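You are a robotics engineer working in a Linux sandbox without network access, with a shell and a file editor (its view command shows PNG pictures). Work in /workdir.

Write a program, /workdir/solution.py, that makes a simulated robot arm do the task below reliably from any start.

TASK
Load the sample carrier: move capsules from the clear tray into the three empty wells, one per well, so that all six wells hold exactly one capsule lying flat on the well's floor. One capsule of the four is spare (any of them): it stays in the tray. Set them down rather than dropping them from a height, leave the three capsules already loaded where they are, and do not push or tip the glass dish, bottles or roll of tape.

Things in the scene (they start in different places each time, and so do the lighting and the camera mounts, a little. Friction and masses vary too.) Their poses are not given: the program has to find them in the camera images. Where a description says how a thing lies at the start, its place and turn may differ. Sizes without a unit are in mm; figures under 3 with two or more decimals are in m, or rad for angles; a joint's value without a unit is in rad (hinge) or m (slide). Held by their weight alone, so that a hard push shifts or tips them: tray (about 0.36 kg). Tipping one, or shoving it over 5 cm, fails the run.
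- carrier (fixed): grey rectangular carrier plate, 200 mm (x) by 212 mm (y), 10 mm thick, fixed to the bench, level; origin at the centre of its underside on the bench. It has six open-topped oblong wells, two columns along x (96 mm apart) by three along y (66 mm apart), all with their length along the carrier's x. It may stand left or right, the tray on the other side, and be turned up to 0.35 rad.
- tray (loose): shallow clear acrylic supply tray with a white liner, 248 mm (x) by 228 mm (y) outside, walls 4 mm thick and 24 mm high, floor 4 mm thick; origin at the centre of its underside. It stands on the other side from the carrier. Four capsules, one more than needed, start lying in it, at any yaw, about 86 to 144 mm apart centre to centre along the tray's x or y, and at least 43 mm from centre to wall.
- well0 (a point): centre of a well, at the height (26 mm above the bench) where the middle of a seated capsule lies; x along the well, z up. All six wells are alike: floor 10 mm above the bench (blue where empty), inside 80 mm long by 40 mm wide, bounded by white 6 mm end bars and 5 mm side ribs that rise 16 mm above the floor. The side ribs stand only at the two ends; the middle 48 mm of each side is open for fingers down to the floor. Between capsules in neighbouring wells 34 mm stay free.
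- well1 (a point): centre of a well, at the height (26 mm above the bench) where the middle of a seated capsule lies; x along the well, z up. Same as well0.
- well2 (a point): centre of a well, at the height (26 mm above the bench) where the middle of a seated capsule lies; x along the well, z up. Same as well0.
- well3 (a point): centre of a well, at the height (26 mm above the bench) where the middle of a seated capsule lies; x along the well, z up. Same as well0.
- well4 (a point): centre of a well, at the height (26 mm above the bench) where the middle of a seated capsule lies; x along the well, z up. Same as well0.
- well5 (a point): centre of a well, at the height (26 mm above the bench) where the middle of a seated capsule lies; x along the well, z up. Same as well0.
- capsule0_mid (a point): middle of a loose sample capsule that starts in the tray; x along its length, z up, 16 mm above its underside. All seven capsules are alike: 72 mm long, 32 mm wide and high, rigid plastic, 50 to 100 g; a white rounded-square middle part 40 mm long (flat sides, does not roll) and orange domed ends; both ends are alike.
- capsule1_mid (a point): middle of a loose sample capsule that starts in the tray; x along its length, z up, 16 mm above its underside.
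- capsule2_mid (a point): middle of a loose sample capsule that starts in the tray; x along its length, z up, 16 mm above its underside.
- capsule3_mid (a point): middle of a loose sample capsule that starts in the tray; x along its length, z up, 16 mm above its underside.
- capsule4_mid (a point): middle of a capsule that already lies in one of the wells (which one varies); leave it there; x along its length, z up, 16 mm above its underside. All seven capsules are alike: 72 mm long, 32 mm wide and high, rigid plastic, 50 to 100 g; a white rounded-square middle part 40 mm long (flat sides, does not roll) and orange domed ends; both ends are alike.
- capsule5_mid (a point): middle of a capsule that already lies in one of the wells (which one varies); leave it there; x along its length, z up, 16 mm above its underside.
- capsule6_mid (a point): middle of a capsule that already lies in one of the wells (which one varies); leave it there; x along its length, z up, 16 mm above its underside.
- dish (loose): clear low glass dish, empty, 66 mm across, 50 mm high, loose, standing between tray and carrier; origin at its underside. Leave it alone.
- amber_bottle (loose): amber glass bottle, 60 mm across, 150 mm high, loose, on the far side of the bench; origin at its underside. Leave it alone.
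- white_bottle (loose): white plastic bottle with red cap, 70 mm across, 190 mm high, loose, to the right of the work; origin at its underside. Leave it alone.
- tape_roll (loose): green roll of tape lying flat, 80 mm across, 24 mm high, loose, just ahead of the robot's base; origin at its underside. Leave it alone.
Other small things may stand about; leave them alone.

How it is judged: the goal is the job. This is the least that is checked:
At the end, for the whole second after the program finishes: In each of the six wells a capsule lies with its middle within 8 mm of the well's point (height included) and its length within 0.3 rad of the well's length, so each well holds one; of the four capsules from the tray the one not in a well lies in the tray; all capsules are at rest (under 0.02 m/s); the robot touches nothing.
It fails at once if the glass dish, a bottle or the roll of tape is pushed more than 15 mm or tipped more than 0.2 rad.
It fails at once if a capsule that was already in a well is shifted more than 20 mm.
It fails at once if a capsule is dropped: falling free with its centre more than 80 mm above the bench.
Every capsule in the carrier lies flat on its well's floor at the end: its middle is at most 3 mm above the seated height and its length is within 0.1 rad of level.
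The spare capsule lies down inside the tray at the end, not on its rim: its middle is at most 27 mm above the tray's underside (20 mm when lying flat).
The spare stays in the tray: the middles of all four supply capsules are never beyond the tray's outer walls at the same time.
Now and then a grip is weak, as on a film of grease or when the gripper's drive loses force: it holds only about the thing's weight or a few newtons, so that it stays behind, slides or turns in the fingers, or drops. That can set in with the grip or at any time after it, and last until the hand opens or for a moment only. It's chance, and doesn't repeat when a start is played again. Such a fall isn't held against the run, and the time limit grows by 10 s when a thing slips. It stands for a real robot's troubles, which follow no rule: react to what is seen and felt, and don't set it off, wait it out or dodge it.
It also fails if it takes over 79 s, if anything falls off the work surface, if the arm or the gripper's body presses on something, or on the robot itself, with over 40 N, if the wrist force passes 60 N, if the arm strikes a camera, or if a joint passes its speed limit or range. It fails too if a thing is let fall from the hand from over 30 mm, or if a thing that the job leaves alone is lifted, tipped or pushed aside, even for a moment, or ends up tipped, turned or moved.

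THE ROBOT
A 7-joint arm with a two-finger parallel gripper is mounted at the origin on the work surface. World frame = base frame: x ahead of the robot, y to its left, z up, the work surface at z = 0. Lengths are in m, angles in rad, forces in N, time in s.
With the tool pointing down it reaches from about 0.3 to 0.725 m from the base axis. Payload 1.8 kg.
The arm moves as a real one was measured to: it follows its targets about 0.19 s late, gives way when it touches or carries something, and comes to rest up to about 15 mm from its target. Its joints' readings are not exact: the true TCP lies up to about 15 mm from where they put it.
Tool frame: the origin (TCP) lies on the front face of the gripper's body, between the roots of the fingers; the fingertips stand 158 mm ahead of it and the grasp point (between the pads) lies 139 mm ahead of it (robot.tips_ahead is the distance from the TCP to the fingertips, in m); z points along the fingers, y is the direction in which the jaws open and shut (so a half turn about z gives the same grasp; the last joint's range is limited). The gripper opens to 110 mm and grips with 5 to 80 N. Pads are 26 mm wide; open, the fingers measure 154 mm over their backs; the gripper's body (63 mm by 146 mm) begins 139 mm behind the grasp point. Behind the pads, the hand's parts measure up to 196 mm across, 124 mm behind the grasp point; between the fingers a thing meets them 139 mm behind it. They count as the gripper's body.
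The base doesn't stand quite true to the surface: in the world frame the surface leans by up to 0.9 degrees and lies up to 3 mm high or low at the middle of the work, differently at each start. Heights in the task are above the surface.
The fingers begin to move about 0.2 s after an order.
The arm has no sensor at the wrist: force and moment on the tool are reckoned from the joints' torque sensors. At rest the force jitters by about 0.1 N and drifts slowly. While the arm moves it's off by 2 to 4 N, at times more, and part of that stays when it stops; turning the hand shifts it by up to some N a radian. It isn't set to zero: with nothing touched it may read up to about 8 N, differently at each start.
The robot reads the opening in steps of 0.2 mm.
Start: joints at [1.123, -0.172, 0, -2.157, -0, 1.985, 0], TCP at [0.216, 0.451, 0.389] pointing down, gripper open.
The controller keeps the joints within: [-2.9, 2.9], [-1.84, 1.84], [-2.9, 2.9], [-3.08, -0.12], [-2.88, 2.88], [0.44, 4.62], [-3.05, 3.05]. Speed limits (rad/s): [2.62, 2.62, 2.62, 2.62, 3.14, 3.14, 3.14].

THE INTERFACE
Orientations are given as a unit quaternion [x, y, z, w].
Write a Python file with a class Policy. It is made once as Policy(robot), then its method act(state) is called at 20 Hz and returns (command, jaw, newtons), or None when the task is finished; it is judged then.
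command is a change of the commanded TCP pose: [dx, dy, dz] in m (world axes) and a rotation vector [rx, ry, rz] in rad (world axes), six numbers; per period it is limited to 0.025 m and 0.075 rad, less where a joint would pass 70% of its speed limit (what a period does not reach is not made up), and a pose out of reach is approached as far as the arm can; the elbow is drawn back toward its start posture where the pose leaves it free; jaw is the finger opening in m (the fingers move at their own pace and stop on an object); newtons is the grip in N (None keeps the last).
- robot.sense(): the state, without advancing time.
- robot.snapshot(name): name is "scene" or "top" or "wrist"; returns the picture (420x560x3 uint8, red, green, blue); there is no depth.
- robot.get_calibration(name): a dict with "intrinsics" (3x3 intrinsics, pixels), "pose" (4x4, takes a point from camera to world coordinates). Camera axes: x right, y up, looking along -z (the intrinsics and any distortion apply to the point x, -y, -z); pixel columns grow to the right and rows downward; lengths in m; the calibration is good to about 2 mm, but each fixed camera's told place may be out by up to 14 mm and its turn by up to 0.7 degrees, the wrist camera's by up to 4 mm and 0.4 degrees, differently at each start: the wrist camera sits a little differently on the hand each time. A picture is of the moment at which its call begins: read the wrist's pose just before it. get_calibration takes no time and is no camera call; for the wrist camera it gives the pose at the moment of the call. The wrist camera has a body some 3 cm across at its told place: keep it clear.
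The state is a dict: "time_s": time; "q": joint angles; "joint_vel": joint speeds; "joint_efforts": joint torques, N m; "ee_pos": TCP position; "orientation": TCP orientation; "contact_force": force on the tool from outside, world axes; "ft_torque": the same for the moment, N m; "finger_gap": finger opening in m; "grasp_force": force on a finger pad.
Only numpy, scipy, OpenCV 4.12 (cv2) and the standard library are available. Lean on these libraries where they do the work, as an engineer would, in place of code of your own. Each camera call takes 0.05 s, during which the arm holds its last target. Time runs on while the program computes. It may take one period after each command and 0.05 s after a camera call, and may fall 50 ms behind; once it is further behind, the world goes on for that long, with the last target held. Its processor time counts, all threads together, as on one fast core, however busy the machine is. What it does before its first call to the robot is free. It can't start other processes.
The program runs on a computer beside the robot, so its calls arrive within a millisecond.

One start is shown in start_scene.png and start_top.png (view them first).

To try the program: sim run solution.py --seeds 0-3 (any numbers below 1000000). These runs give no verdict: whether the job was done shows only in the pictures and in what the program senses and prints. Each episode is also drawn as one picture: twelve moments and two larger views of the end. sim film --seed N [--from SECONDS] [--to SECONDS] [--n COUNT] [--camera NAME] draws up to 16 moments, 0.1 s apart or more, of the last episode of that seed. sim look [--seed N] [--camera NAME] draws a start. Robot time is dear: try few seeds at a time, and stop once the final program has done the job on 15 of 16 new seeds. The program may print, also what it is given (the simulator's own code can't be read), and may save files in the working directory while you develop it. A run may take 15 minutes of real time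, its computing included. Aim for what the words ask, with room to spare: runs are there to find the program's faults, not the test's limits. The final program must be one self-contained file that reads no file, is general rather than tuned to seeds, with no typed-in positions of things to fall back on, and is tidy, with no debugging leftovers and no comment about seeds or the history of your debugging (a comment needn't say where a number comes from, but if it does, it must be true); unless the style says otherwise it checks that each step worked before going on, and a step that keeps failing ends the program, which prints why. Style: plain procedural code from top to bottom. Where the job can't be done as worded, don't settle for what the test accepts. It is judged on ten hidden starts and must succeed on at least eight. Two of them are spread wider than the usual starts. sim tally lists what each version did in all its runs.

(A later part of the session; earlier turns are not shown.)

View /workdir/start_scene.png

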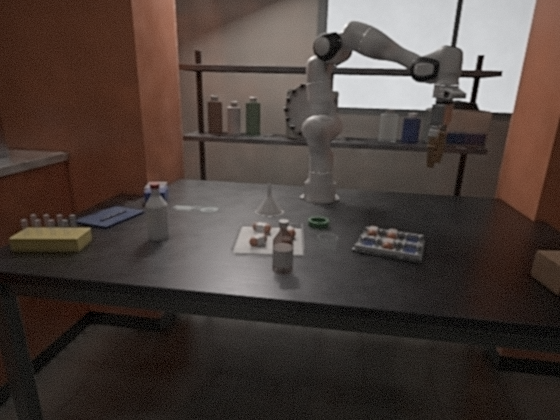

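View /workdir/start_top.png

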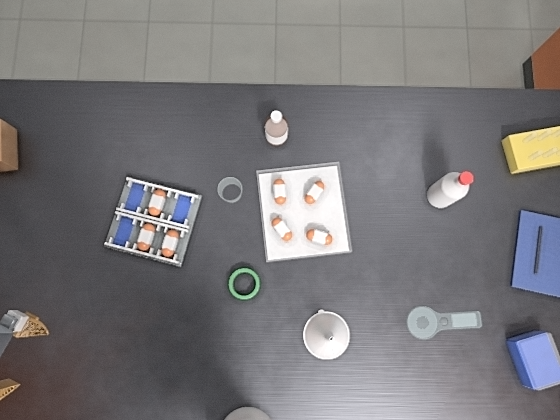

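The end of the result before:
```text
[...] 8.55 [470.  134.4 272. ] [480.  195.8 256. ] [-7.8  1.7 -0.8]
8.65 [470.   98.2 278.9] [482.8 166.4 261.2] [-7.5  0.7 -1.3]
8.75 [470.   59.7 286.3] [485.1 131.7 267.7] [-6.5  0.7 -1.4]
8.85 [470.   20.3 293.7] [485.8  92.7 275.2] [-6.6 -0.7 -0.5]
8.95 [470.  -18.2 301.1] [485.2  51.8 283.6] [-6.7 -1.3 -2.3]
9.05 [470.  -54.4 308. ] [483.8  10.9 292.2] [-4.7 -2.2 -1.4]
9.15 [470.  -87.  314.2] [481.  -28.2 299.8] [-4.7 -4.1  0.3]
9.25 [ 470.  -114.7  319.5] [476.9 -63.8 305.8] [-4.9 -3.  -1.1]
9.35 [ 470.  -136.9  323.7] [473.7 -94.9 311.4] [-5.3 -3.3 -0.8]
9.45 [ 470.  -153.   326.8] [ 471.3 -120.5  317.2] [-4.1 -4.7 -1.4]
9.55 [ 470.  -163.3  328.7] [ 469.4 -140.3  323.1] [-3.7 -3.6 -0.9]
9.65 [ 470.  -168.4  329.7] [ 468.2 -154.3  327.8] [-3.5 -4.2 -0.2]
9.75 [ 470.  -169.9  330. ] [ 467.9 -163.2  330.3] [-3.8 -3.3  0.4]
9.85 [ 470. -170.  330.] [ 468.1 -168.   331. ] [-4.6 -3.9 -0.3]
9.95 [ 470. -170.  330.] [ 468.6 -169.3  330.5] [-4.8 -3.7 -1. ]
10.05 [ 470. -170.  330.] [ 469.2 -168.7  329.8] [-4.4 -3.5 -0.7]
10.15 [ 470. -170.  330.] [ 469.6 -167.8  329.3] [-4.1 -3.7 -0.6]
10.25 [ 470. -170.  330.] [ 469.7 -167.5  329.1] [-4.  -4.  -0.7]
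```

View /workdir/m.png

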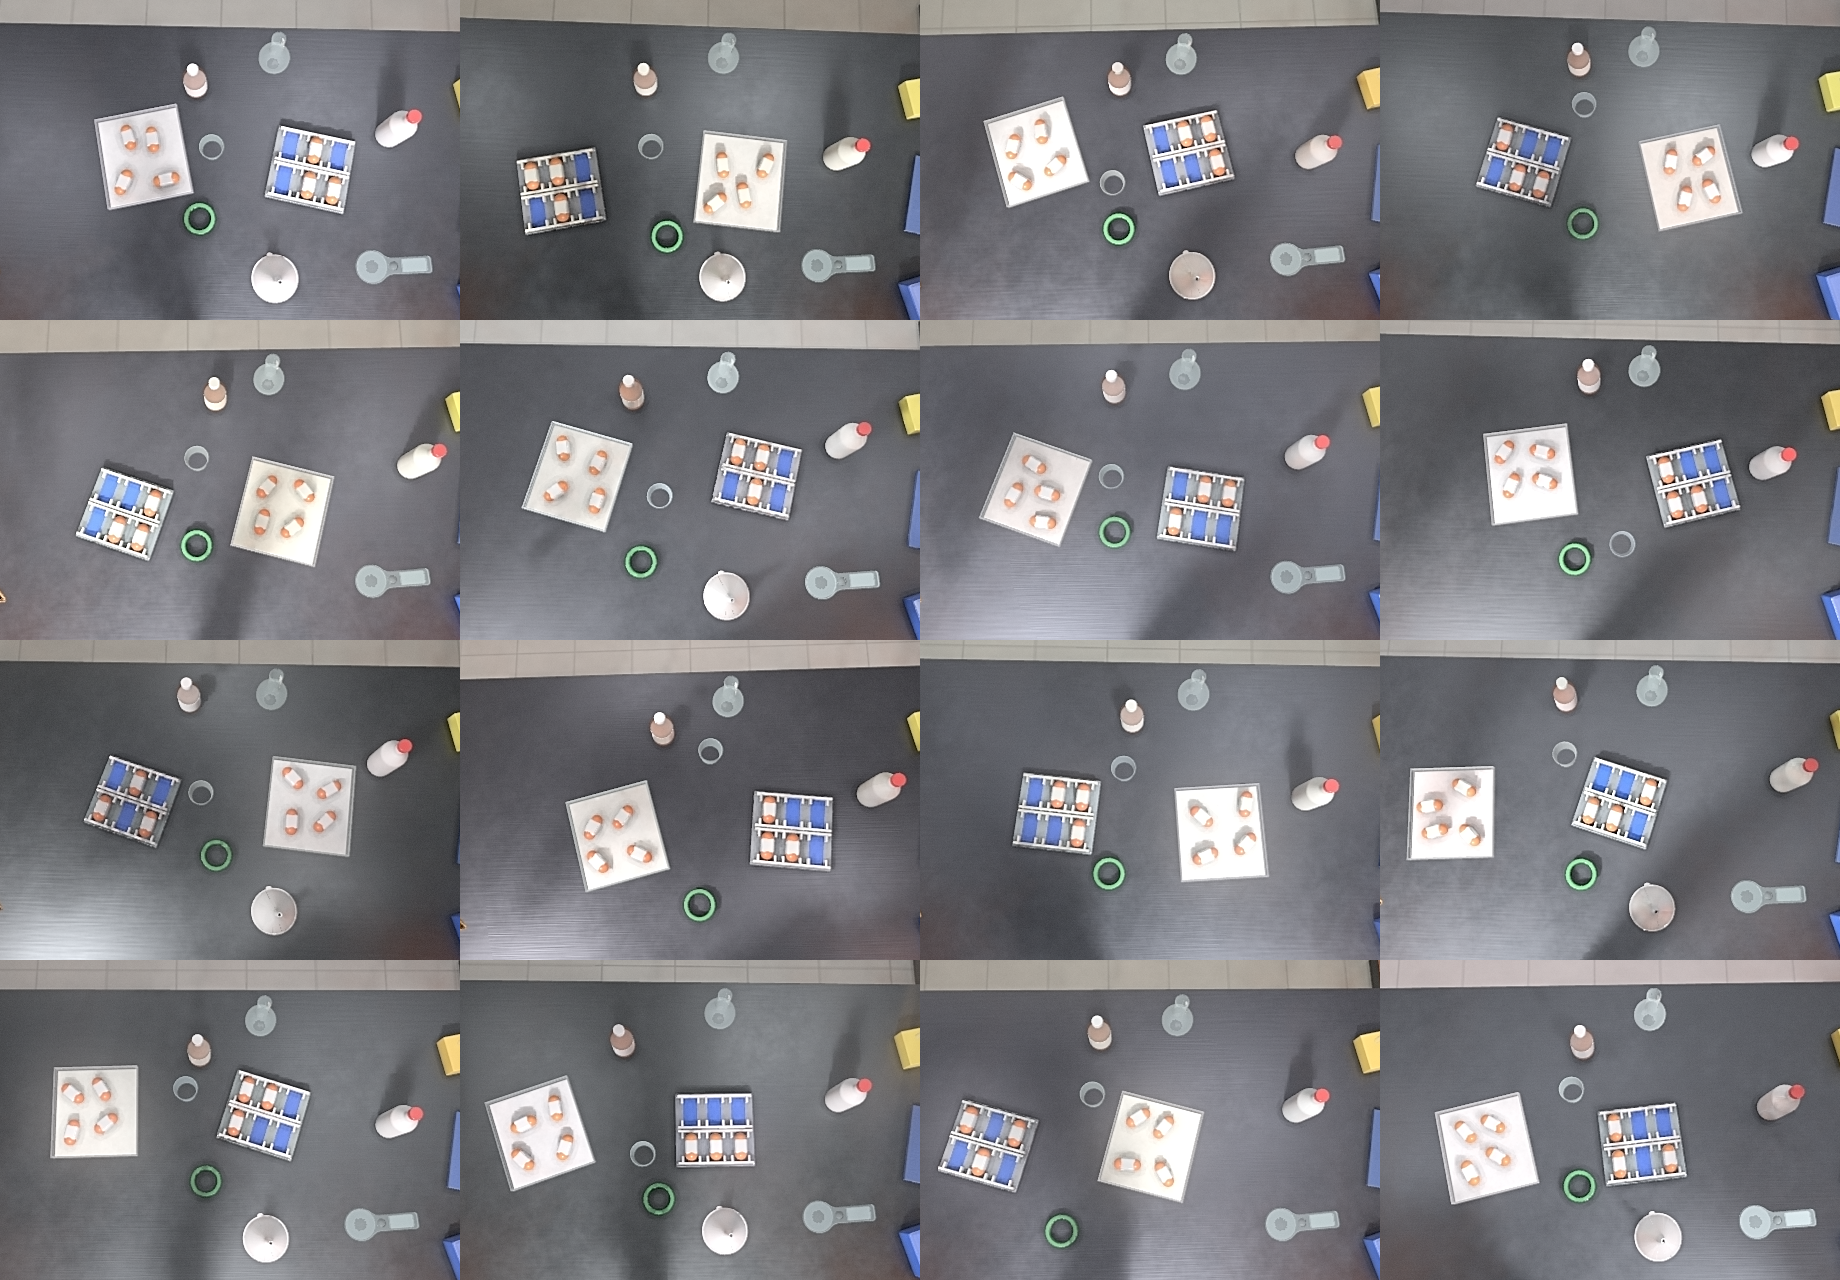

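```bash
cd /workdir; cat > solution.py <<'E'
"""Load the empty wells of the sample carrier with capsules from the tray.

The top camera gives a rough map of the bench. Everything the fingers act on is measured with the
wrist camera, by fitting its known outline to the edges in the picture, so that the errors of the
arm's readings cancel. Steps that move the arm are generators that yield one command per period.
The job itself is load_carrier(), at the end.
"""
import itertools
from collections import deque
from types import SimpleNamespace

import cv2
import numpy as np
from scipy.interpolate import PchipInterpolator
from scipy.spatial import cKDTree
from scipy.spatial.transform import Rotation

cv2.setNumThreads(1)

# The things (m).
RADIUS = 0.016          # half a capsule's width, and the radius of its domes
DOME = 0.020            # from a capsule's middle to the centre of a dome
SEAM = 0.017            # from a capsule's middle to where its top turns orange
SEATED = 0.026          # height of a seated capsule's middle, and of the tops of the ribs
WELLS = np.array([[x, y, SEATED] for x in (-0.048, 0.048) for y in (-0.066, 0, 0.066)])
CARRIER_HALF = np.array([0.100, 0.106])
LINER_HALF = np.array([0.120, 0.110])
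DISH_RADIUS, DISH_HEIGHT = 0.033, 0.050
TAPE_RADIUS, TAPE_HEIGHT = 0.040, 0.024

# The hand (m, N). Goals are given for the grasp point.
TIPS = 0.158            # from the TCP to the fingertips
GRASP = 0.139           # from the TCP to the grasp point
PAD = 0.013             # half a finger's width
WIDE = 0.110
GRIP = 30
GRASP_ABOVE = 0.007     # grasp point over a capsule's middle: the tips stay 4 mm off the floor
TOUCH = 4.0             # a rise in upward force that counts as contact

# Motion (m, s).
PERIOD = 0.05
LAG = 5                 # periods by which the arm follows late
CARRY_HEIGHT = 0.088
LOOK_HEIGHT = 0.24
SPARE_TRIES = 5         # failed transfers that are put up with


class GiveUp(Exception):
    """A step kept failing."""


# ------------------------------------------------------------------ geometry

def make_pose(position, rotvec=(0, 0, 0)):
    pose = np.eye(4)
    pose[:3, :3] = Rotation.from_rotvec(rotvec).as_matrix()
    pose[:3, 3] = position
    return pose


def to_world(pose, points):
    return np.asarray(points) @ pose[:3, :3].T + pose[:3, 3]


def to_local(pose, points):
    return (np.asarray(points) - pose[:3, 3]) @ pose[:3, :3]


def yaw_of(pose):
    return np.arctan2(pose[1, 0], pose[0, 0])


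def pitch_of(pose):
    return -np.arcsin(np.clip(pose[2, 0], -1, 1))


def half_turn(angle):
    """The angle, give or take half turns, that is nearest to zero."""
    return (angle + np.pi / 2) % np.pi - np.pi / 2


def unit(vectors):
    return vectors / np.linalg.norm(vectors, axis=-1, keepdims=True)


def inside(pose, half, points):
    return (np.abs(to_local(pose, points)[..., :2]) < half).all(-1)


def circle(centre, radius):
    angles = np.linspace(0, 2 * np.pi, 48, endpoint=False)
    return centre + radius * np.c_[np.cos(angles), np.sin(angles), 0 * angles]


def rectangle(pose, half):
    corners = np.array([[1, 1, 0], [1, -1, 0], [-1, -1, 0], [-1, 1, 0]]) * [*half, 0]
    return to_world(pose, np.linspace(corners, np.roll(corners, 1, 0), 60).reshape(-1, 3))


def tool_pose(state):
    return make_pose(state["ee_pos"], Rotation.from_quat(state["orientation"]).as_rotvec())


# ------------------------------------------------------------------ pictures

def camera_pose(calibration):
    """The camera's pose with z ahead and y down."""
    return np.asarray(calibration["pose"]) @ np.diag([1.0, -1, -1, 1])


def make_view(image, intrinsics, pose):
    """A picture with its camera, the colour channels that are searched, and its usable pixels."""
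    red, green, blue = cv2.split(cv2.GaussianBlur(image.astype(np.float32), (0, 0), 0.7))
    return SimpleNamespace(
        K=np.asarray(intrinsics), pose=pose, free=np.ones(image.shape[:2], np.uint8),
        hsv=cv2.cvtColor(cv2.GaussianBlur(image, (3, 3), 0.6), cv2.COLOR_RGB2HSV),
        white=np.minimum(red, np.minimum(green, blue)), orange=red - green, warm=red - blue)


def project(view, points):
    rays = to_local(view.pose, points) @ view.K.T
    return rays[..., :2] / rays[..., 2:]


def unproject(view, pixels, height):
    rays = np.c_[pixels, np.ones(len(pixels))] @ np.linalg.inv(view.K).T @ view.pose[:3, :3].T
    eye = view.pose[:3, 3]
    return eye + rays * (height - eye[2]) / rays[:, 2:]


def sample(channel, pixels):
    pixels = pixels.astype(np.float32)
    return cv2.remap(channel, pixels[..., 0], pixels[..., 1], cv2.INTER_LINEAR,
                     borderMode=cv2.BORDER_REPLICATE)


def hide_fingers(view, tool, gap):
    profile = ((0, TIPS), (0.003, TIPS), (0.034, 0.06), (0.05, 0.02), (0, 0.02))
    for side in (-1, 1):
        corners = [[x, side * (gap / 2 + out), z] for x in (-PAD, PAD) for out, z in profile]
        pixels = np.round(project(view, to_world(tool, corners))).astype(np.int32)
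        cv2.fillConvexPoly(view.free, cv2.convexHull(pixels), 0)
    view.free[385:] = 0
    view.free = cv2.erode(view.free, np.ones((7, 7), np.uint8), borderValue=0)


def colour_blobs(view, hues, saturation, height, areas):
    """The centres of patches of a colour, taken to lie at a height, whose area is in a range."""
    mask = cv2.inRange(view.hsv, (hues[0], saturation, 50), (hues[1], 255, 255)) * view.free
    _, _, stats, centres = cv2.connectedComponentsWithStats(mask, connectivity=4)
    points = unproject(view, centres[1:], height)
    area = stats[1:, cv2.CC_STAT_AREA] * (to_local(view.pose, points)[:, 2] / view.K[0, 0]) ** 2
    return points[(area > areas[0]) & (area < areas[1])]


def dome_blobs(view, surface):
    return colour_blobs(view, (3, 14), 85, surface + SEATED, (0.8e-4, 1.8e-3))


# ------------------------------------------------------------------ outlines
# An outline, for an eye given in the thing's own frame, is a set of points on its visible edges,
# each with the outward normal of the plane through the eye and that edge.

def straight_edges(eye, edges, step):
    start, end, outward = np.array(edges).transpose(1, 0, 2)
    normals = unit(np.cross(end - start, start - eye))
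    normals *= np.sign((normals * outward).sum(1, keepdims=True))
    counts = np.round(np.linalg.norm(end - start, axis=1) / step).astype(int)
    points = [a + np.outer((np.arange(n) + 0.5) / n, b - a) for a, b, n in zip(start, end, counts)]
    return np.vstack(points), np.repeat(normals, counts, 0)


def finger_outline(eye, gap):
    edges = []
    for y in (-gap / 2, gap / 2):
        edges.append(([PAD - 0.002, y, TIPS], [0.002 - PAD, y, TIPS], [0, 0, 1]))
        edges.append(([-PAD, y, TIPS - 0.003], [-PAD, y, TIPS - 0.06], [-1, 0, 0]))
    return straight_edges(eye, edges, 0.002)


def carrier_outline(eye):
    """The top edges of the bars and ribs whose side face is turned away from the eye."""
    edges = []
    for (x, y, z), end in itertools.product(WELLS, (-1, 1)):
        for along, half, out in ((0.040, 0.017, -end), (0.046, 0.030, end)):
            bar = x + end * along
            edges.append(([bar, y - half, z], [bar, y + half, z], [out, 0, 0]))
        for across, out in ((-0.025, -1), (-0.020, 1), (0.020, -1), (0.025, 1)):
            rib = y + across
            edges.append(([x + end * 0.026, rib, z], [x + end * 0.038, rib, z], [0, out, 0]))
    return straight_edges(eye, [e for e in edges if (eye - e[0]) @ e[2] < 0.005], 0.005)


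def capsule_outline(eye):
    """The rims of the orange domes, and the seams where they meet the top of the white middle."""
    points, normals = [], []
    for end in (-1, 1):
        centre = np.array([end * DOME, 0, 0])
        sight = unit(eye - centre)
        lean = RADIUS / np.linalg.norm(eye - centre)
        across = unit(np.cross(sight, [1, 0.01, 0]))
        ring = circle(0, 1) @ np.array([across, np.cross(sight, across), sight])
        normal = lean * sight + np.sqrt(1 - lean ** 2) * ring
        rim = centre + RADIUS * normal
        toward_eye = rim[:, None] + unit(eye - rim)[:, None] * np.arange(0, 0.05, 0.003)[:, None]
        hidden = (np.abs(toward_eye) < [DOME + 0.002, RADIUS + 0.001, RADIUS + 0.001]).all(2).any(1)
        seam = ([end * SEAM, -0.004, RADIUS], [end * SEAM, 0.004, RADIUS], [-end, 0, 0])
        seam_points, seam_normals = straight_edges(eye, [seam], 0.0016)
        points += [rim[~hidden], seam_points]
        normals += [normal[~hidden], seam_normals]
    return np.vstack(points), np.vstack(normals)


def outline_in_view(view, outline, pose):
    points, normals = outline(to_local(pose, view.pose[:3, 3]))
    pixels = project(view, to_world(pose, points))
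    normals = unit((normals @ pose[:3, :3].T @ view.pose[:3, :3])[:, :2])
    seen = sample(view.free, pixels[None])[0] > 0
    return points[seen], pixels[seen], normals[seen]


def slide_to_edges(view, channel, outline, pose, reach):
    """Shift a pose level, by up to `reach` pixels, to where its outline has the most contrast."""
    points, pixels, normals = outline_in_view(view, outline, pose)
    if len(points) < 12:
        return pose
    shifts = np.array(list(itertools.product(np.arange(-reach, reach + 1, 1.5), repeat=2)))
    tried = pixels + shifts[:, None]
    contrast = sample(channel, tried - 1.5 * normals) - sample(channel, tried + 1.5 * normals)
    best = shifts[np.clip(contrast, -40, 40).sum(1).argmax()]
    centre = to_world(pose, points.mean(0))
    return make_pose(unproject(view, [project(view, centre) + best], centre[2])[0] - centre) @ pose


def nearest_edges(channel, pixels, normals, reach):
    """Where the channel falls off most steeply along each normal, and whether that is an edge."""
    offsets = np.arange(-reach - 1, reach + 1.1, 0.5)
    profile = sample(channel, pixels[:, None] + normals[:, None] * offsets[:, None])
    fall = profile[:, :-2] - profile[:, 2:]
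    peak = fall[:, 1:-1].argmax(1) + 1
    left, top, right = (fall[np.arange(len(fall)), peak + k] for k in (-1, 0, 1))
    vertex = np.clip((right - left) / (2 * np.maximum(2 * top - left - right, 1e-3)), -1, 1)
    return pixels + normals * (offsets[peak + 1] + 0.5 * vertex)[:, None], top > 4


def fit_edges(view, channel, outline, pose, leeway, reaches):
    """Refine a pose until its outline lies on the edges, searching less far in each round.

    `leeway` is how far the pose is expected to be out, along and about its own axes.
    Returns the pose and the share of its outline that lies on an edge.
    """
    def moved(change):
        return pose @ make_pose(change[:3], change[3:])

    def misfit(change):
        return ((project(view, to_world(moved(change), points)) - edges) * normals).sum(1)

    leeway, change = np.array(leeway), np.zeros(6)
    for reach in reaches:
        points, pixels, normals = outline_in_view(view, outline, moved(change))
        if len(points) < 12:
            return pose, 0.0
        edges, strong = nearest_edges(channel, pixels, normals, reach)
        error = misfit(change)
        slopes = np.column_stack([(misfit(change + 1e-4 * axis) - error) / 1e-4 for axis in np.eye(6)])
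        step = np.zeros(6)
        for scale in np.array([1, 0.5, 0.3, 0.3]) * reach:
            weight = strong / np.sqrt(1 + ((error + slopes @ step) / scale) ** 2)
            step = np.linalg.lstsq(np.vstack([slopes * weight[:, None], np.diag(1 / leeway)]),
                                   -np.r_[error * weight, change / leeway], rcond=None)[0]
        change = change + step
    return moved(change), np.mean(strong & (np.abs(misfit(change)) < 1.0))


# ------------------------------------------------------------------ finding things

def guess_carrier(view, surface):
    """The carrier's pose that best explains the blue well floors and the domes of the capsules."""
    floors = colour_blobs(view, (103, 125), 70, surface + 0.012, (1.0e-3, 4.0e-3))
    domes = dome_blobs(view, surface)
    floor_slots = cKDTree(WELLS[:, :2])
    dome_slots = cKDTree(np.vstack([WELLS[:, :2] + [end * 0.026, 0] for end in (-1, 1)]))
    best, best_score = None, 4.5
    for yaw in np.arange(-0.9, 0.9, 0.03):
        turn = make_pose([0, 0, 0], [0, 0, yaw])
        turned_floors, turned_domes = to_local(turn, floors)[:, :2], to_local(turn, domes)[:, :2]
        centres = (turned_floors[:, None] - WELLS[:, :2]).reshape(-1, 1, 2)
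        misses = np.hstack([floor_slots.query(turned_floors - centres)[0],
                            dome_slots.query(turned_domes - centres)[0]])
        scores = np.exp(-(misses / 0.012) ** 2).sum(1)
        if len(scores) and scores.max() > best_score:
            best, best_score = turn @ make_pose([*centres[scores.argmax(), 0], surface]), scores.max()
    return best


def fit_carrier(view, guess, leeway):
    pose = slide_to_edges(view, view.white, carrier_outline, guess, 12)
    pose, share = fit_edges(view, view.white, carrier_outline, pose, leeway, (5, 3, 2))
    return pose if share > 0.6 else None


def find_tray(view, surface):
    """The bright rectangle of the liner's size that has capsules in it."""
    domes = dome_blobs(view, surface)
    best, best_miss = None, 0.03
    for level in range(110, 240, 12):
        mask = cv2.morphologyEx(np.uint8(view.white > level), cv2.MORPH_OPEN, np.ones((3, 3), np.uint8))
        for contour in cv2.findContours(mask, cv2.RETR_LIST, cv2.CHAIN_APPROX_SIMPLE)[0]:
            if cv2.contourArea(contour) < 1000:
                continue
            corners = np.float32(unproject(view, contour[:, 0], surface + 0.004)[:, :2])
            centre, size, degrees = cv2.minAreaRect(corners)
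            yaw = np.radians(degrees) + (np.pi / 2 if size[1] > size[0] else 0)
            pose = make_pose([*centre, surface], [0, 0, half_turn(yaw)])
            miss = np.abs(np.sort(size)[::-1] - 2 * LINER_HALF).sum()
            solid = cv2.contourArea(corners) > 0.75 * size[0] * size[1]
            if miss < best_miss and solid and inside(pose, LINER_HALF, domes).sum() >= 4:
                best, best_miss = pose, miss
    return best


def find_low_things(view, bench):
    """Centres and radii of the glass dish and the roll of tape, as far as they are found."""
    surface = bench.carrier[2, 3]
    things = [(centre, TAPE_RADIUS) for centre in
              colour_blobs(view, (45, 85), 60, surface + TAPE_HEIGHT, (1.0e-3, 5.0e-3))]
    middle = (bench.carrier[:3, 3] + bench.tray[:3, 3]) / 2
    steps = np.arange(-0.2, 0.2, 0.003)
    centres = middle + [[x, y, DISH_HEIGHT] for x in steps for y in steps[20:-20]]
    clear = ~inside(bench.carrier, CARRIER_HALF + 0.025, centres)
    clear &= ~inside(bench.tray, LINER_HALF + 0.025, centres)
    for centre, radius in things:
        clear &= np.linalg.norm((centres - centre)[:, :2], axis=1) > radius + 0.025
    centres = centres[clear]
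    ridges = cv2.morphologyEx(view.white, cv2.MORPH_TOPHAT, np.ones((5, 5), np.uint8))
    rims = project(view, centres[:, None] + circle(0, DISH_RADIUS - 0.001)[::2])
    scores = np.minimum(sample(ridges, rims), 15).mean(1)
    if scores.max() > 10:
        things.append((centres[scores > scores.max() - 0.5].mean(0), DISH_RADIUS))
    return things


def find_clutter(view, bench):
    """Points on the outlines of all other things, which may be tall."""
    rows, columns = np.nonzero(cv2.Canny(np.uint8(view.white), 60, 140))
    points = unproject(view, np.c_[columns, rows], bench.carrier[2, 3] + 0.02)
    other = ~inside(bench.carrier, CARRIER_HALF + 0.022, points)
    other &= ~inside(bench.tray, LINER_HALF + 0.022, points)
    for centre, radius in bench.low_things:
        other &= np.linalg.norm((points - centre)[:, :2], axis=1) > radius + 0.02
    return points[other]


def fit_capsule(view, guess):
    return fit_edges(view, view.orange, capsule_outline, guess,
                     [0.01, 0.01, 0.01, 1e-4, 0.2, 0.3], (8, 5, 3, 2))


def find_capsules(view, surface):
    """Every pair of orange patches that fits a capsule's outline; each patch is used once."""
    domes = dome_blobs(view, surface)
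    fits = []
    for pair in itertools.combinations(range(len(domes)), 2):
        a, b = domes[list(pair)]
        if 0.036 < np.linalg.norm(a - b) < 0.064:
            yaw = half_turn(np.arctan2(a[1] - b[1], a[0] - b[0]))
            pose, share = fit_capsule(view, make_pose((a + b) / 2, [0, 0, yaw]))
            if share > 0.65 and 0 < pose[2, 3] - surface < 0.075:
                fits.append((share, pair, pose))
    capsules, used = [], set()
    for _, pair, pose in sorted(fits, key=lambda fit: -fit[0]):
        if used.isdisjoint(pair):
            used.update(pair)
            capsules.append(pose)
    return capsules


def find_held(view):
    """The pose of the capsule between the fingers, which may have slid or turned there."""
    best, best_share = None, 0.6
    for pitch in (0, 0.35, -0.35, 0.7, -0.7, 1.1, -1.1):
        guess = view.tool @ make_pose([0, 0, GRASP + GRASP_ABOVE], [np.pi, 0, 0])
        guess = slide_to_edges(view, view.orange, capsule_outline, guess @ make_pose(0, [0, pitch, 0]), 15)
        pose, share = fit_edges(view, view.orange, capsule_outline, guess,
                                [0.01, 0.003, 0.01, 1e-4, 0.3, 0.05], (8, 5, 3, 2))
        if share > best_share:
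            best, best_share = pose, share
        if best_share > 0.85:
            break
    return best


# ------------------------------------------------------------------ moving the arm
# The arm's goal is [x, y, z, yaw, pitch]: the grasp point, and the hand's turn from straight down.

def hand_rotation(goal):
    return Rotation.from_euler("ZYX", [goal[3], goal[4], np.pi])


def hand_reading(state):
    tool = tool_pose(state)
    return np.r_[to_world(tool, [0, 0, GRASP]), yaw_of(tool), pitch_of(tool)]


def make_arm(robot):
    state = robot.sense()
    goal = hand_reading(state)
    mount = np.linalg.inv(tool_pose(state)) @ camera_pose(robot.get_calibration("wrist"))
    return SimpleNamespace(
        robot=robot, state=state, mount=mount, jaw=WIDE, goal=goal, trim=np.zeros(5),
        past_goals=deque([goal] * LAG, maxlen=LAG),
        sent_position=np.array(state["ee_pos"]), sent_rotation=hand_rotation(goal))


def step(arm, goal, trimmed=(1, 1, 1, 1, 0)):
    """Command one period. Axes that are at rest are trimmed for the arm's give and friction."""
    goal = np.array(goal, float)
    travel = np.abs(goal - arm.past_goals[0])
    level_rest = travel[:2].max() < 0.012
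    at_rest = np.array([level_rest, level_rest, travel[2] < 0.002, travel[3] < 0.05, False])
    error = arm.past_goals[0] - hand_reading(arm.state)
    limit = np.array([0.02, 0.02, 0.02, 0.1, 0])
    arm.trim = np.clip(arm.trim + 0.13 * error * at_rest * trimmed, -limit, limit)
    arm.goal = goal
    arm.past_goals.append(goal)

    rotation = hand_rotation(goal + arm.trim)
    position = (goal + arm.trim)[:3] - rotation.apply([0, 0, GRASP])
    shift, turn = position - arm.sent_position, (rotation * arm.sent_rotation.inv()).as_rotvec()
    shift /= max(1, np.linalg.norm(shift) / 0.0249)
    turn /= max(1, np.linalg.norm(turn) / 0.0749)
    arm.sent_position = arm.sent_position + shift
    arm.sent_rotation = Rotation.from_rotvec(turn) * arm.sent_rotation
    yield np.r_[shift, turn], arm.jaw, GRIP
    arm.state = arm.robot.sense()


def hold(arm, seconds):
    for _ in range(round(seconds / PERIOD)):
        yield from step(arm, arm.goal, trimmed=0)


def settle(arm, tolerance, seconds=1.2):
    """Wait until the hand is at rest within a tolerance of its goal, or the time is up."""
    for _ in range(round(seconds / PERIOD)):
        before = hand_reading(arm.state)
        yield from step(arm, arm.goal)
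        reading = hand_reading(arm.state)
        lever = np.array([1, 1, 0.5, 0.04, 0])
        if (np.linalg.norm((reading - arm.goal) * lever) < tolerance
                and np.linalg.norm((reading - before) * lever) < tolerance / 4):
            return


def holding(arm):
    return 0.026 < arm.state["finger_gap"] < 0.042


def move(arm, *goals, speed=0.42, carrying=False):
    """Move smoothly through the goals. When carrying, stop if the capsule is lost."""
    goals = np.array([arm.goal, *goals], float)
    changes = np.diff(goals, axis=0)
    times = np.maximum(np.linalg.norm(changes[:, :3], axis=1) / speed,
                       np.linalg.norm(changes[:, 3:], axis=1) / 1.35)
    times = np.r_[0, np.cumsum(times + 1e-3)]
    path = PchipInterpolator(times / times[-1], goals)
    count = int(np.ceil(max(np.pi / 2 * times[-1], 1.3 * np.sqrt(times[-1])) / PERIOD))
    for phase in np.linspace(0, np.pi, count + 1)[1:]:
        yield from step(arm, path((1 - np.cos(phase)) / 2))
        if carrying and arm.state["finger_gap"] < 0.02:
            return


def raised(goal, height):
    return np.r_[goal[:2], max(goal[2], height), goal[3:]]


def lower(arm, height, speed):
    """Go straight down to a height, or until something is felt. Returns whether it was."""
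    forces = deque([arm.state["contact_force"][2]] * 10, maxlen=10)
    waited = 0
    while waited < LAG + 1:
        left = arm.goal[2] - height
        waited += left < 1e-6
        drop = min(left, PERIOD * min(speed, 0.02 + 3 * left))
        yield from step(arm, arm.goal - [0, 0, drop, 0, 0], trimmed=(1, 1, 0, 1, 0))
        if arm.state["contact_force"][2] - np.median(forces) > TOUCH:
            stop = np.r_[arm.goal[:2], hand_reading(arm.state)[2], arm.goal[3:]]
            yield from step(arm, stop, trimmed=0)
            return True
        forces.append(arm.state["contact_force"][2])
    return False


def set_jaw(arm, opening):
    """Move the fingers and wait until they stop."""
    arm.jaw = opening
    yield from hold(arm, 0.3)
    for _ in range(30):
        before = arm.state["finger_gap"]
        yield from hold(arm, PERIOD)
        if abs(arm.state["finger_gap"] - before) < 0.0003:
            return


# ------------------------------------------------------------------ looking

def wrist_view(arm):
    state = arm.robot.sense()
    tool = tool_pose(state)
    intrinsics = arm.robot.get_calibration("wrist")["intrinsics"]
    view = make_view(arm.robot.snapshot("wrist"), intrinsics, tool @ arm.mount)
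    view.tool, view.gap = tool, state["finger_gap"]
    return view


def look(arm):
    view = wrist_view(arm)
    hide_fingers(view, view.tool, view.gap)
    return view


def calibrate_wrist_camera(arm):
    """Correct the camera's place on the hand from where it sees the open fingers."""
    for _ in range(3):
        view = wrist_view(arm)
        seen, share = fit_edges(view, view.warm, lambda eye: finger_outline(eye, view.gap), view.tool,
                                [0.004] * 3 + [1e-5] * 3, (12, 8, 4, 2))
        if share > 0.6:
            arm.mount = np.linalg.inv(seen) @ view.pose
            return
    print("The fingers were not recognised: using the wrist camera's told place.")


def look_down_on(arm, point, yaw, surface):
    """Rise clear, open the fingers out of the picture, and look at a point from above."""
    position = to_world(make_pose([*point[:2], surface], [0, 0, yaw]), [-0.07, -0.01, LOOK_HEIGHT])
    reach = np.linalg.norm(position[:2])
    position[:2] *= np.clip(reach, 0.32, 0.68) / reach
    if arm.goal[2] < surface + CARRY_HEIGHT:
        yield from move(arm, raised(arm.goal, surface + CARRY_HEIGHT + 0.01))
    arm.jaw = WIDE
    yield from move(arm, (raised(arm.goal, position[2]) * 3 + [*position, yaw, 0]) / 4, [*position, yaw, 0])
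    yield from settle(arm, 0.008)
    return look(arm)


def map_bench(arm):
    """Find the carrier, the tray and what stands about, in the arm's own coordinates."""
    calibration = arm.robot.get_calibration("top")
    for _ in range(3):
        top = make_view(arm.robot.snapshot("top"), calibration["intrinsics"], camera_pose(calibration))
        rough, tray = guess_carrier(top, 0), find_tray(top, 0)
        if rough is not None and tray is not None:
            break
    else:
        raise GiveUp("the top camera does not show both the carrier and the tray")
    rough = slide_to_edges(top, top.white, carrier_outline, rough, 3)

    for _ in range(3):
        view = yield from look_down_on(arm, rough[:3, 3], yaw_of(rough), 0)
        guess = guess_carrier(view, 0)
        if guess is not None:
            guess = fit_edges(view, view.white, carrier_outline,
                              slide_to_edges(view, view.white, carrier_outline, guess, 9),
                              [0.01, 0.01, 0.02, 0.005, 0.005, 0.05], (5, 4, 3))[0]
            carrier = fit_carrier(view, guess, [0.01, 0.01, 0.02, 0.02, 0.02, 0.05])
            if carrier is not None:
                break
    else:
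        raise GiveUp("the wrist camera does not recognise the carrier")

    shift = make_pose(carrier[:3, 3] - rough[:3, 3])
    top.pose = shift @ top.pose
    bench = SimpleNamespace(carrier=carrier, tray=shift @ tray, surface=carrier[2, 3])
    bench.low_things = find_low_things(top, bench)
    bench.clutter = cKDTree(find_clutter(top, bench)[:, :2])
    floors = to_local(carrier, colour_blobs(view, (103, 125), 70, bench.surface + 0.012, (0.8e-3, 4.0e-3)))
    bench.to_fill = [index for index, well in enumerate(WELLS)
                     if (np.linalg.norm((floors - well)[:, :2], axis=1) < 0.025).any()]
    bench.empty = list(bench.to_fill)
    return bench


def well_of(bench, capsule):
    """The well that a capsule is seated in, or None."""
    local = np.linalg.inv(bench.carrier) @ capsule
    index = np.linalg.norm(WELLS - local[:3, 3], axis=1).argmin()
    offset = np.abs(local[:3, 3] - WELLS[index])
    if index not in bench.to_fill:
        return index if (offset < [0.012, 0.012, 0.018]).all() else None
    aligned = abs(half_turn(yaw_of(local))) < 0.22 and abs(pitch_of(local)) < 0.16
    return index if aligned and (offset < [0.0065, 0.0065, 0.009]).all() else None


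def in_tray(bench, capsule):
    """Whether a capsule lies flat on the tray's floor."""
    return inside(bench.tray, LINER_HALF - 0.008, capsule[:3, 3]) and abs(pitch_of(capsule)) < 0.16


def take_stock(bench, view):
    """Note which wells are seen to be filled. Returns all capsules in view, and those astray."""
    carrier = fit_carrier(view, bench.carrier, [0.005, 0.005, 0.005, 0.005, 0.005, 0.02])
    if carrier is not None and inside(carrier, CARRIER_HALF, view.pose[:3, 3]):
        bench.carrier = carrier
    capsules = find_capsules(view, bench.surface)
    wells = [well_of(bench, capsule) for capsule in capsules]
    bench.empty = [index for index in bench.empty if index not in wells]
    strays = [capsule for capsule, well in zip(capsules, wells)
              if well is None and not in_tray(bench, capsule)]
    return capsules, strays


# ------------------------------------------------------------------ planning

def plan_grasp(bench, capsule, capsules):
    """The opening and the shift along the capsule that leave the fingers the most room."""
    obstacles = [rectangle(bench.tray, LINER_HALF + 0.002), np.c_[bench.clutter.data, np.zeros(bench.clutter.n)]]
    if not inside(bench.carrier, CARRIER_HALF, capsule[:3, 3]):
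        obstacles.append(rectangle(bench.carrier, CARRIER_HALF))
    obstacles += [circle(centre, radius + 0.006) for centre, radius in bench.low_things]
    obstacles += [circle(to_world(other, [x, 0, 0]), RADIUS) for other in capsules if other is not capsule
                  for x in (-DOME, 0, DOME)]
    frame = make_pose(capsule[:3, 3], [0, 0, yaw_of(capsule)])
    along, across, _ = to_local(frame, np.vstack(obstacles)).T
    plans = []
    for opening, shift in itertools.product((0.056, 0.048, 0.042), (0, -0.007, 0.007)):
        beside = np.maximum(np.abs(along - shift) - PAD, 0)
        behind = np.abs(across) - opening / 2 - 0.010
        room = np.where(beside > 0, np.hypot(beside, np.maximum(behind, 0)), behind).min()
        merit = min(room, 0.008) + 0.2 * opening - 0.3 * abs(shift)
        plans.append((merit, SimpleNamespace(capsule=capsule, opening=opening, shift=shift, room=room)))
    return max(plans, key=lambda plan: plan[0])[1]


def choose_grasp(bench, candidates, capsules):
    """Prefer a capsule with room for the fingers, far from tall things, and with little to turn."""
    def merit(grasp):
        position = grasp.capsule[:2, 3]
        return (20 * min(grasp.room, 0.008) + 2 * min(bench.clutter.query(position)[0], 0.14)
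                - 0.1 * np.linalg.norm(position - bench.carrier[:2, 3])
                - 0.01 * abs(half_turn(yaw_of(grasp.capsule) - yaw_of(bench.carrier))))
    return max((plan_grasp(bench, capsule, capsules) for capsule in candidates), key=merit)


def plan_route(bench, start, end):
    """A goal to pass through so that the capsule is not carried over the dish or the tape."""
    sideways = unit(np.array([start[1] - end[1], end[0] - start[0] + 1e-6, 0, 0, 0]))
    length = np.linalg.norm((end - start)[:2])

    def cost(via):
        path = np.vstack([np.linspace(start, via, 15), np.linspace(via, end, 15)])[:, :2]
        total = np.linalg.norm(np.diff(path, axis=0), axis=1).sum()
        total += 100 * max(0, 0.10 - bench.clutter.query(path)[0].min())
        for centre, radius in bench.low_things:
            total += 5 * max(0, radius + 0.055 - np.linalg.norm(path - centre[:2], axis=1).min())
        return total

    return min((start + (end - start) * share + sideways * offset * length
                for share in (0.5, 0.35, 0.65) for offset in np.linspace(-0.4, 0.4, 17)), key=cost)


# ------------------------------------------------------------------ picking and placing

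def grasp_goal(bench, capsule, shift):
    yaw = yaw_of(bench.carrier) + half_turn(yaw_of(capsule) - yaw_of(bench.carrier))
    return np.r_[to_world(capsule, [shift, 0, 0]) + [0, 0, GRASP_ABOVE], yaw, 0]


def pick(arm, bench, grasp):
    """Grip a capsule and lift it. Returns what went wrong, or None."""
    capsule = grasp.capsule
    hover = max(capsule[2, 3] + 0.06, bench.surface + CARRY_HEIGHT - 0.005)
    arm.jaw = grasp.opening
    yield from move(arm, raised(grasp_goal(bench, capsule, grasp.shift), hover))
    yield from settle(arm, 0.004)
    view = look(arm)
    capsule, share = fit_capsule(view, slide_to_edges(view, view.orange, capsule_outline, capsule, 15))
    if share < 0.6:
        return "the capsule was not recognised from close by"

    goal = grasp_goal(bench, capsule, grasp.shift)
    yield from move(arm, raised(goal, goal[2] + 0.036))
    yield from settle(arm, 0.002, 0.8)
    if (yield from lower(arm, goal[2], 0.06)):
        if arm.goal[2] > goal[2] + 0.009:
            return "the fingers met something on the way down"
        yield from move(arm, arm.goal + [0, 0, 0.002, 0, 0])
    yield from set_jaw(arm, 0)
    if not holding(arm):
        yield from set_jaw(arm, grasp.opening)
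        return "the fingers did not close on the capsule"
    yield from move(arm, raised(arm.goal, hover + 0.005), speed=0.2, carrying=True)
    return None


def placing_goal(bench, well, view, held):
    """The goal that seats the held capsule, levelled as far as a small tilt of the hand does it."""
    in_hand = np.linalg.inv(view.tool) @ held
    turned = np.arcsin(in_hand[2, 0])
    tilt = -np.clip(turned, -0.3, 0.3) if abs(turned) > 0.1 else 0
    goal = np.r_[0, 0, 0, yaw_of(bench.carrier) + np.arctan2(in_hand[1, 0], in_hand[0, 0]), tilt]
    slope = turned + tilt
    middle = WELLS[well] + DOME * np.array([np.sign(slope) * (1 - np.cos(slope)), 0, abs(np.sin(slope))])
    goal[:3] = to_world(bench.carrier, middle) - hand_rotation(goal).apply(in_hand[:3, 3] - [0, 0, GRASP])
    return goal


def aim_at_well(arm, bench, well):
    """Measure the held capsule and the carrier in one picture. Returns the goal, or None."""
    for _ in range(2):
        view = look(arm)
        held = find_held(view) if holding(arm) else None
        if held is None:
            continue
        ends = project(view, to_world(held, [[-DOME, 0, 0], [DOME, 0, 0]])).astype(int)
        width = 2.6 * RADIUS * view.K[0, 0] / to_local(view.pose, held[:3, 3])[2]
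        cv2.line(view.free, ends[0], ends[1], 0, int(width))
        carrier = fit_carrier(view, bench.carrier, [0.005, 0.005, 0.005, 0.003, 0.003, 0.02])
        if carrier is not None:
            bench.carrier = carrier
            return placing_goal(bench, well, view, held)
    return None


def place(arm, bench, well):
    """Carry the held capsule to a well and set it down. Returns what went wrong, or None."""
    seat = to_world(bench.carrier, WELLS[well])
    above = np.r_[seat[:2], max(bench.surface + CARRY_HEIGHT, arm.goal[2]), yaw_of(bench.carrier), 0]
    yield from move(arm, plan_route(bench, arm.goal, above), above, speed=0.36, carrying=True)
    goal = np.r_[seat + [0, 0, GRASP_ABOVE], above[3:]]

    for attempt in range(3):
        for clearance, tolerance in ((0.030, 0.004), (0.022, 0.0012)):
            if holding(arm):
                yield from settle(arm, tolerance)
            if not holding(arm):
                return "the capsule slipped out of the fingers"
            aimed = yield_none = aim_at_well(arm, bench, well)
            goal = goal if aimed is None else aimed
            yield from move(arm, goal + [0, 0, clearance, 0, 0])
        yield from settle(arm, 0.001, 0.8)
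        yield from lower(arm, goal[2] - 0.007, 0.04)
        if arm.goal[2] < goal[2] + 0.006 or attempt == 2:
            break
        yield from move(arm, raised(arm.goal, goal[2] + 0.03))
    yield from set_jaw(arm, 0.046)
    return None


# ------------------------------------------------------------------ the job

def search_bench(arm, bench):
    """Look over the bench for a capsule that is neither in the tray nor known to be in a well."""
    empty = len(bench.empty)
    middle = (bench.tray[:3, 3] + bench.carrier[:3, 3]) / 2
    for spot in (middle, bench.carrier[:3, 3], middle + [0.16, 0, 0], middle - [0.14, 0, 0]):
        view = yield from look_down_on(arm, spot, 0, bench.surface + 0.08)
        capsules, strays = take_stock(bench, view)
        if strays or len(bench.empty) < empty:
            return capsules, strays
    raise GiveUp("a capsule is missing and was not found on the bench")


def load_carrier(robot):
    arm = make_arm(robot)
    calibrate_wrist_camera(arm)
    bench = yield from map_bench(arm)
    capsules, strays, failures = [], [], 0
    while failures <= SPARE_TRIES:
        candidates = strays
        if not candidates:
            view = yield from look_down_on(arm, bench.tray[:3, 3], half_turn(2 * yaw_of(bench.tray)) / 2, bench.surface)
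            capsules, strays = take_stock(bench, view)
            supply = [capsule for capsule in capsules if in_tray(bench, capsule)]
            if not strays and len(supply) <= len(bench.empty):
                capsules, strays = yield from search_bench(arm, bench)
                failures += not strays
                continue
            candidates = strays or supply
        if not bench.empty:
            print("All six wells are loaded and the spare lies in the tray.")
            return

        grasp = choose_grasp(bench, candidates, capsules)
        well = max(bench.empty, key=lambda index: np.linalg.norm(
            to_world(bench.carrier, WELLS[index]) - bench.tray[:3, 3]))
        trouble = (yield from pick(arm, bench, grasp)) or (yield from place(arm, bench, well))

        spot = hand_reading(arm.state)[:3]
        if inside(bench.tray, LINER_HALF, spot):
            capsules, strays = [], []
        else:
            spot = bench.carrier[:3, 3] if inside(bench.carrier, CARRIER_HALF, spot) else spot
            view = yield from look_down_on(arm, spot, yaw_of(bench.carrier), bench.surface)
            capsules, strays = take_stock(bench, view)
        if well in bench.empty:
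            failures += 1
            print(f"Transfer failed: {trouble or 'the capsule is not seated'}.")
    raise GiveUp("too many transfers failed")


class Policy:
    def __init__(self, robot):
        self.commands = load_carrier(robot)

    def act(self, state):
        try:
            return next(self.commands, None)
        except GiveUp as reason:
            print(f"Giving up: {reason}.")
            return None
E
sed -i 's/aimed = yield_none = /aimed = /' solution.py
cat > t3.py <<'E'
from solution import *
import pickle,time
np.set_printoptions(precision=3,suppress=True,linewidth=150)
log,shots=pickle.load(open('d/probe.pk','rb'))
c=shots[0][2]; outs=[]
for s in range(1,25):
    im=cv2.imread(f'd/t{s}.png'); t=time.process_time()
    v=make_view(im[...,::-1].copy(),c['intrinsics'],camera_pose(c))
    b=SimpleNamespace(carrier=guess_carrier(v,0),tray=find_tray(v,0))
    if b.carrier is None or b.tray is None: print(s,b); outs.append(im[60:380,60:520]); continue
    b.carrier=slide_to_edges(v,v.white,carrier_outline,b.carrier,3)
    b.low_things=find_low_things(v,b); cl=find_clutter(v,b); b.clutter=cKDTree(cl[:,:2])
    print(s,len(dome_blobs(v,0)),len(b.low_things),b.carrier[:2,3],b.tray[:2,3],round(time.process_time()-t,2))
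    def dr(p,col):
        for u in project(v,p): cv2.circle(im,(int(round(u[0])),int(round(u[1]))),0,col,-1)
    dr(cl,(0,0,255)); dr(rectangle(b.tray,LINER_HALF),(0,255,0)); dr(rectangle(b.carrier,CARRIER_HALF),(0,255,0))
    for ce,r in b.low_things: dr(circle(ce,r),(0,255,255))
    A=np.r_[b.tray[:3,3],0,0];B=np.r_[b.carrier[:3,3],0,0]; via=plan_route(b,A,B)
    dr(np.vstack([np.linspace(A,via,60),np.linspace(via,B,60)])[:,:3],(255,255,0))
    outs.append(im[60:380,60:520])
cv2.imwrite('m.png',np.vstack([np.hstack(outs[i:i+4]) for i in range(0,24,4)]))
E
python3 t3.py
```

View /workdir/m.png

```text
1 17 2 [ 0.474 -0.199] [0.487 0.277] 3.07
2 17 2 [0.534 0.135] [ 0.538 -0.295] 0.27
3 16 2 [ 0.523 -0.183] [0.542 0.257] 0.18
4 17 2 [0.571 0.277] [ 0.529 -0.176] 0.78
5 18 1 [ 0.478 -0.329] [0.532 0.145] 0.39
6 19 2 [0.489 0.315] [ 0.507 -0.125] 0.23
7 18 2 [ 0.517 -0.297] [0.562 0.16 ] 0.11
8 18 2 [0.471 0.279] [ 0.487 -0.209] 0.33
9 17 2 [ 0.57  -0.182] [0.577 0.235] 0.07
10 15 2 [0.549 0.161] [ 0.496 -0.288] 0.13
11 16 2 [0.464 0.21 ] [ 0.459 -0.216] 0.11
12 17 2 [ 0.555 -0.26 ] [0.563 0.23 ] 0.83
13 17 2 [ 0.469 -0.212] [0.528 0.233] 0.08
14 18 2 [ 0.537 -0.305] [0.568 0.142] 0.07
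15 20 2 [0.554 0.195] [ 0.527 -0.29 ] 0.1
16 18 1 [ 0.461 -0.347] [0.454 0.122] 0.07
17 12 2 [0.518 0.18 ] [ 0.456 -0.262] 0.07
18 15 2 [ 0.539 -0.102] [0.521 0.355] 0.07
19 18 1 [ 0.563 -0.168] [0.578 0.292] 0.18
20 18 2 [ 0.521 -0.142] [0.521 0.332] 0.59
21 18 1 [0.491 0.367] [ 0.475 -0.078] 0.08
22 17 2 [ 0.481 -0.159] [0.479 0.258] 0.09
23 17 2 [0.615 0.246] [ 0.591 -0.196] 0.08
24 16 2 [ 0.57  -0.171] [0.572 0.277] 0.09
```

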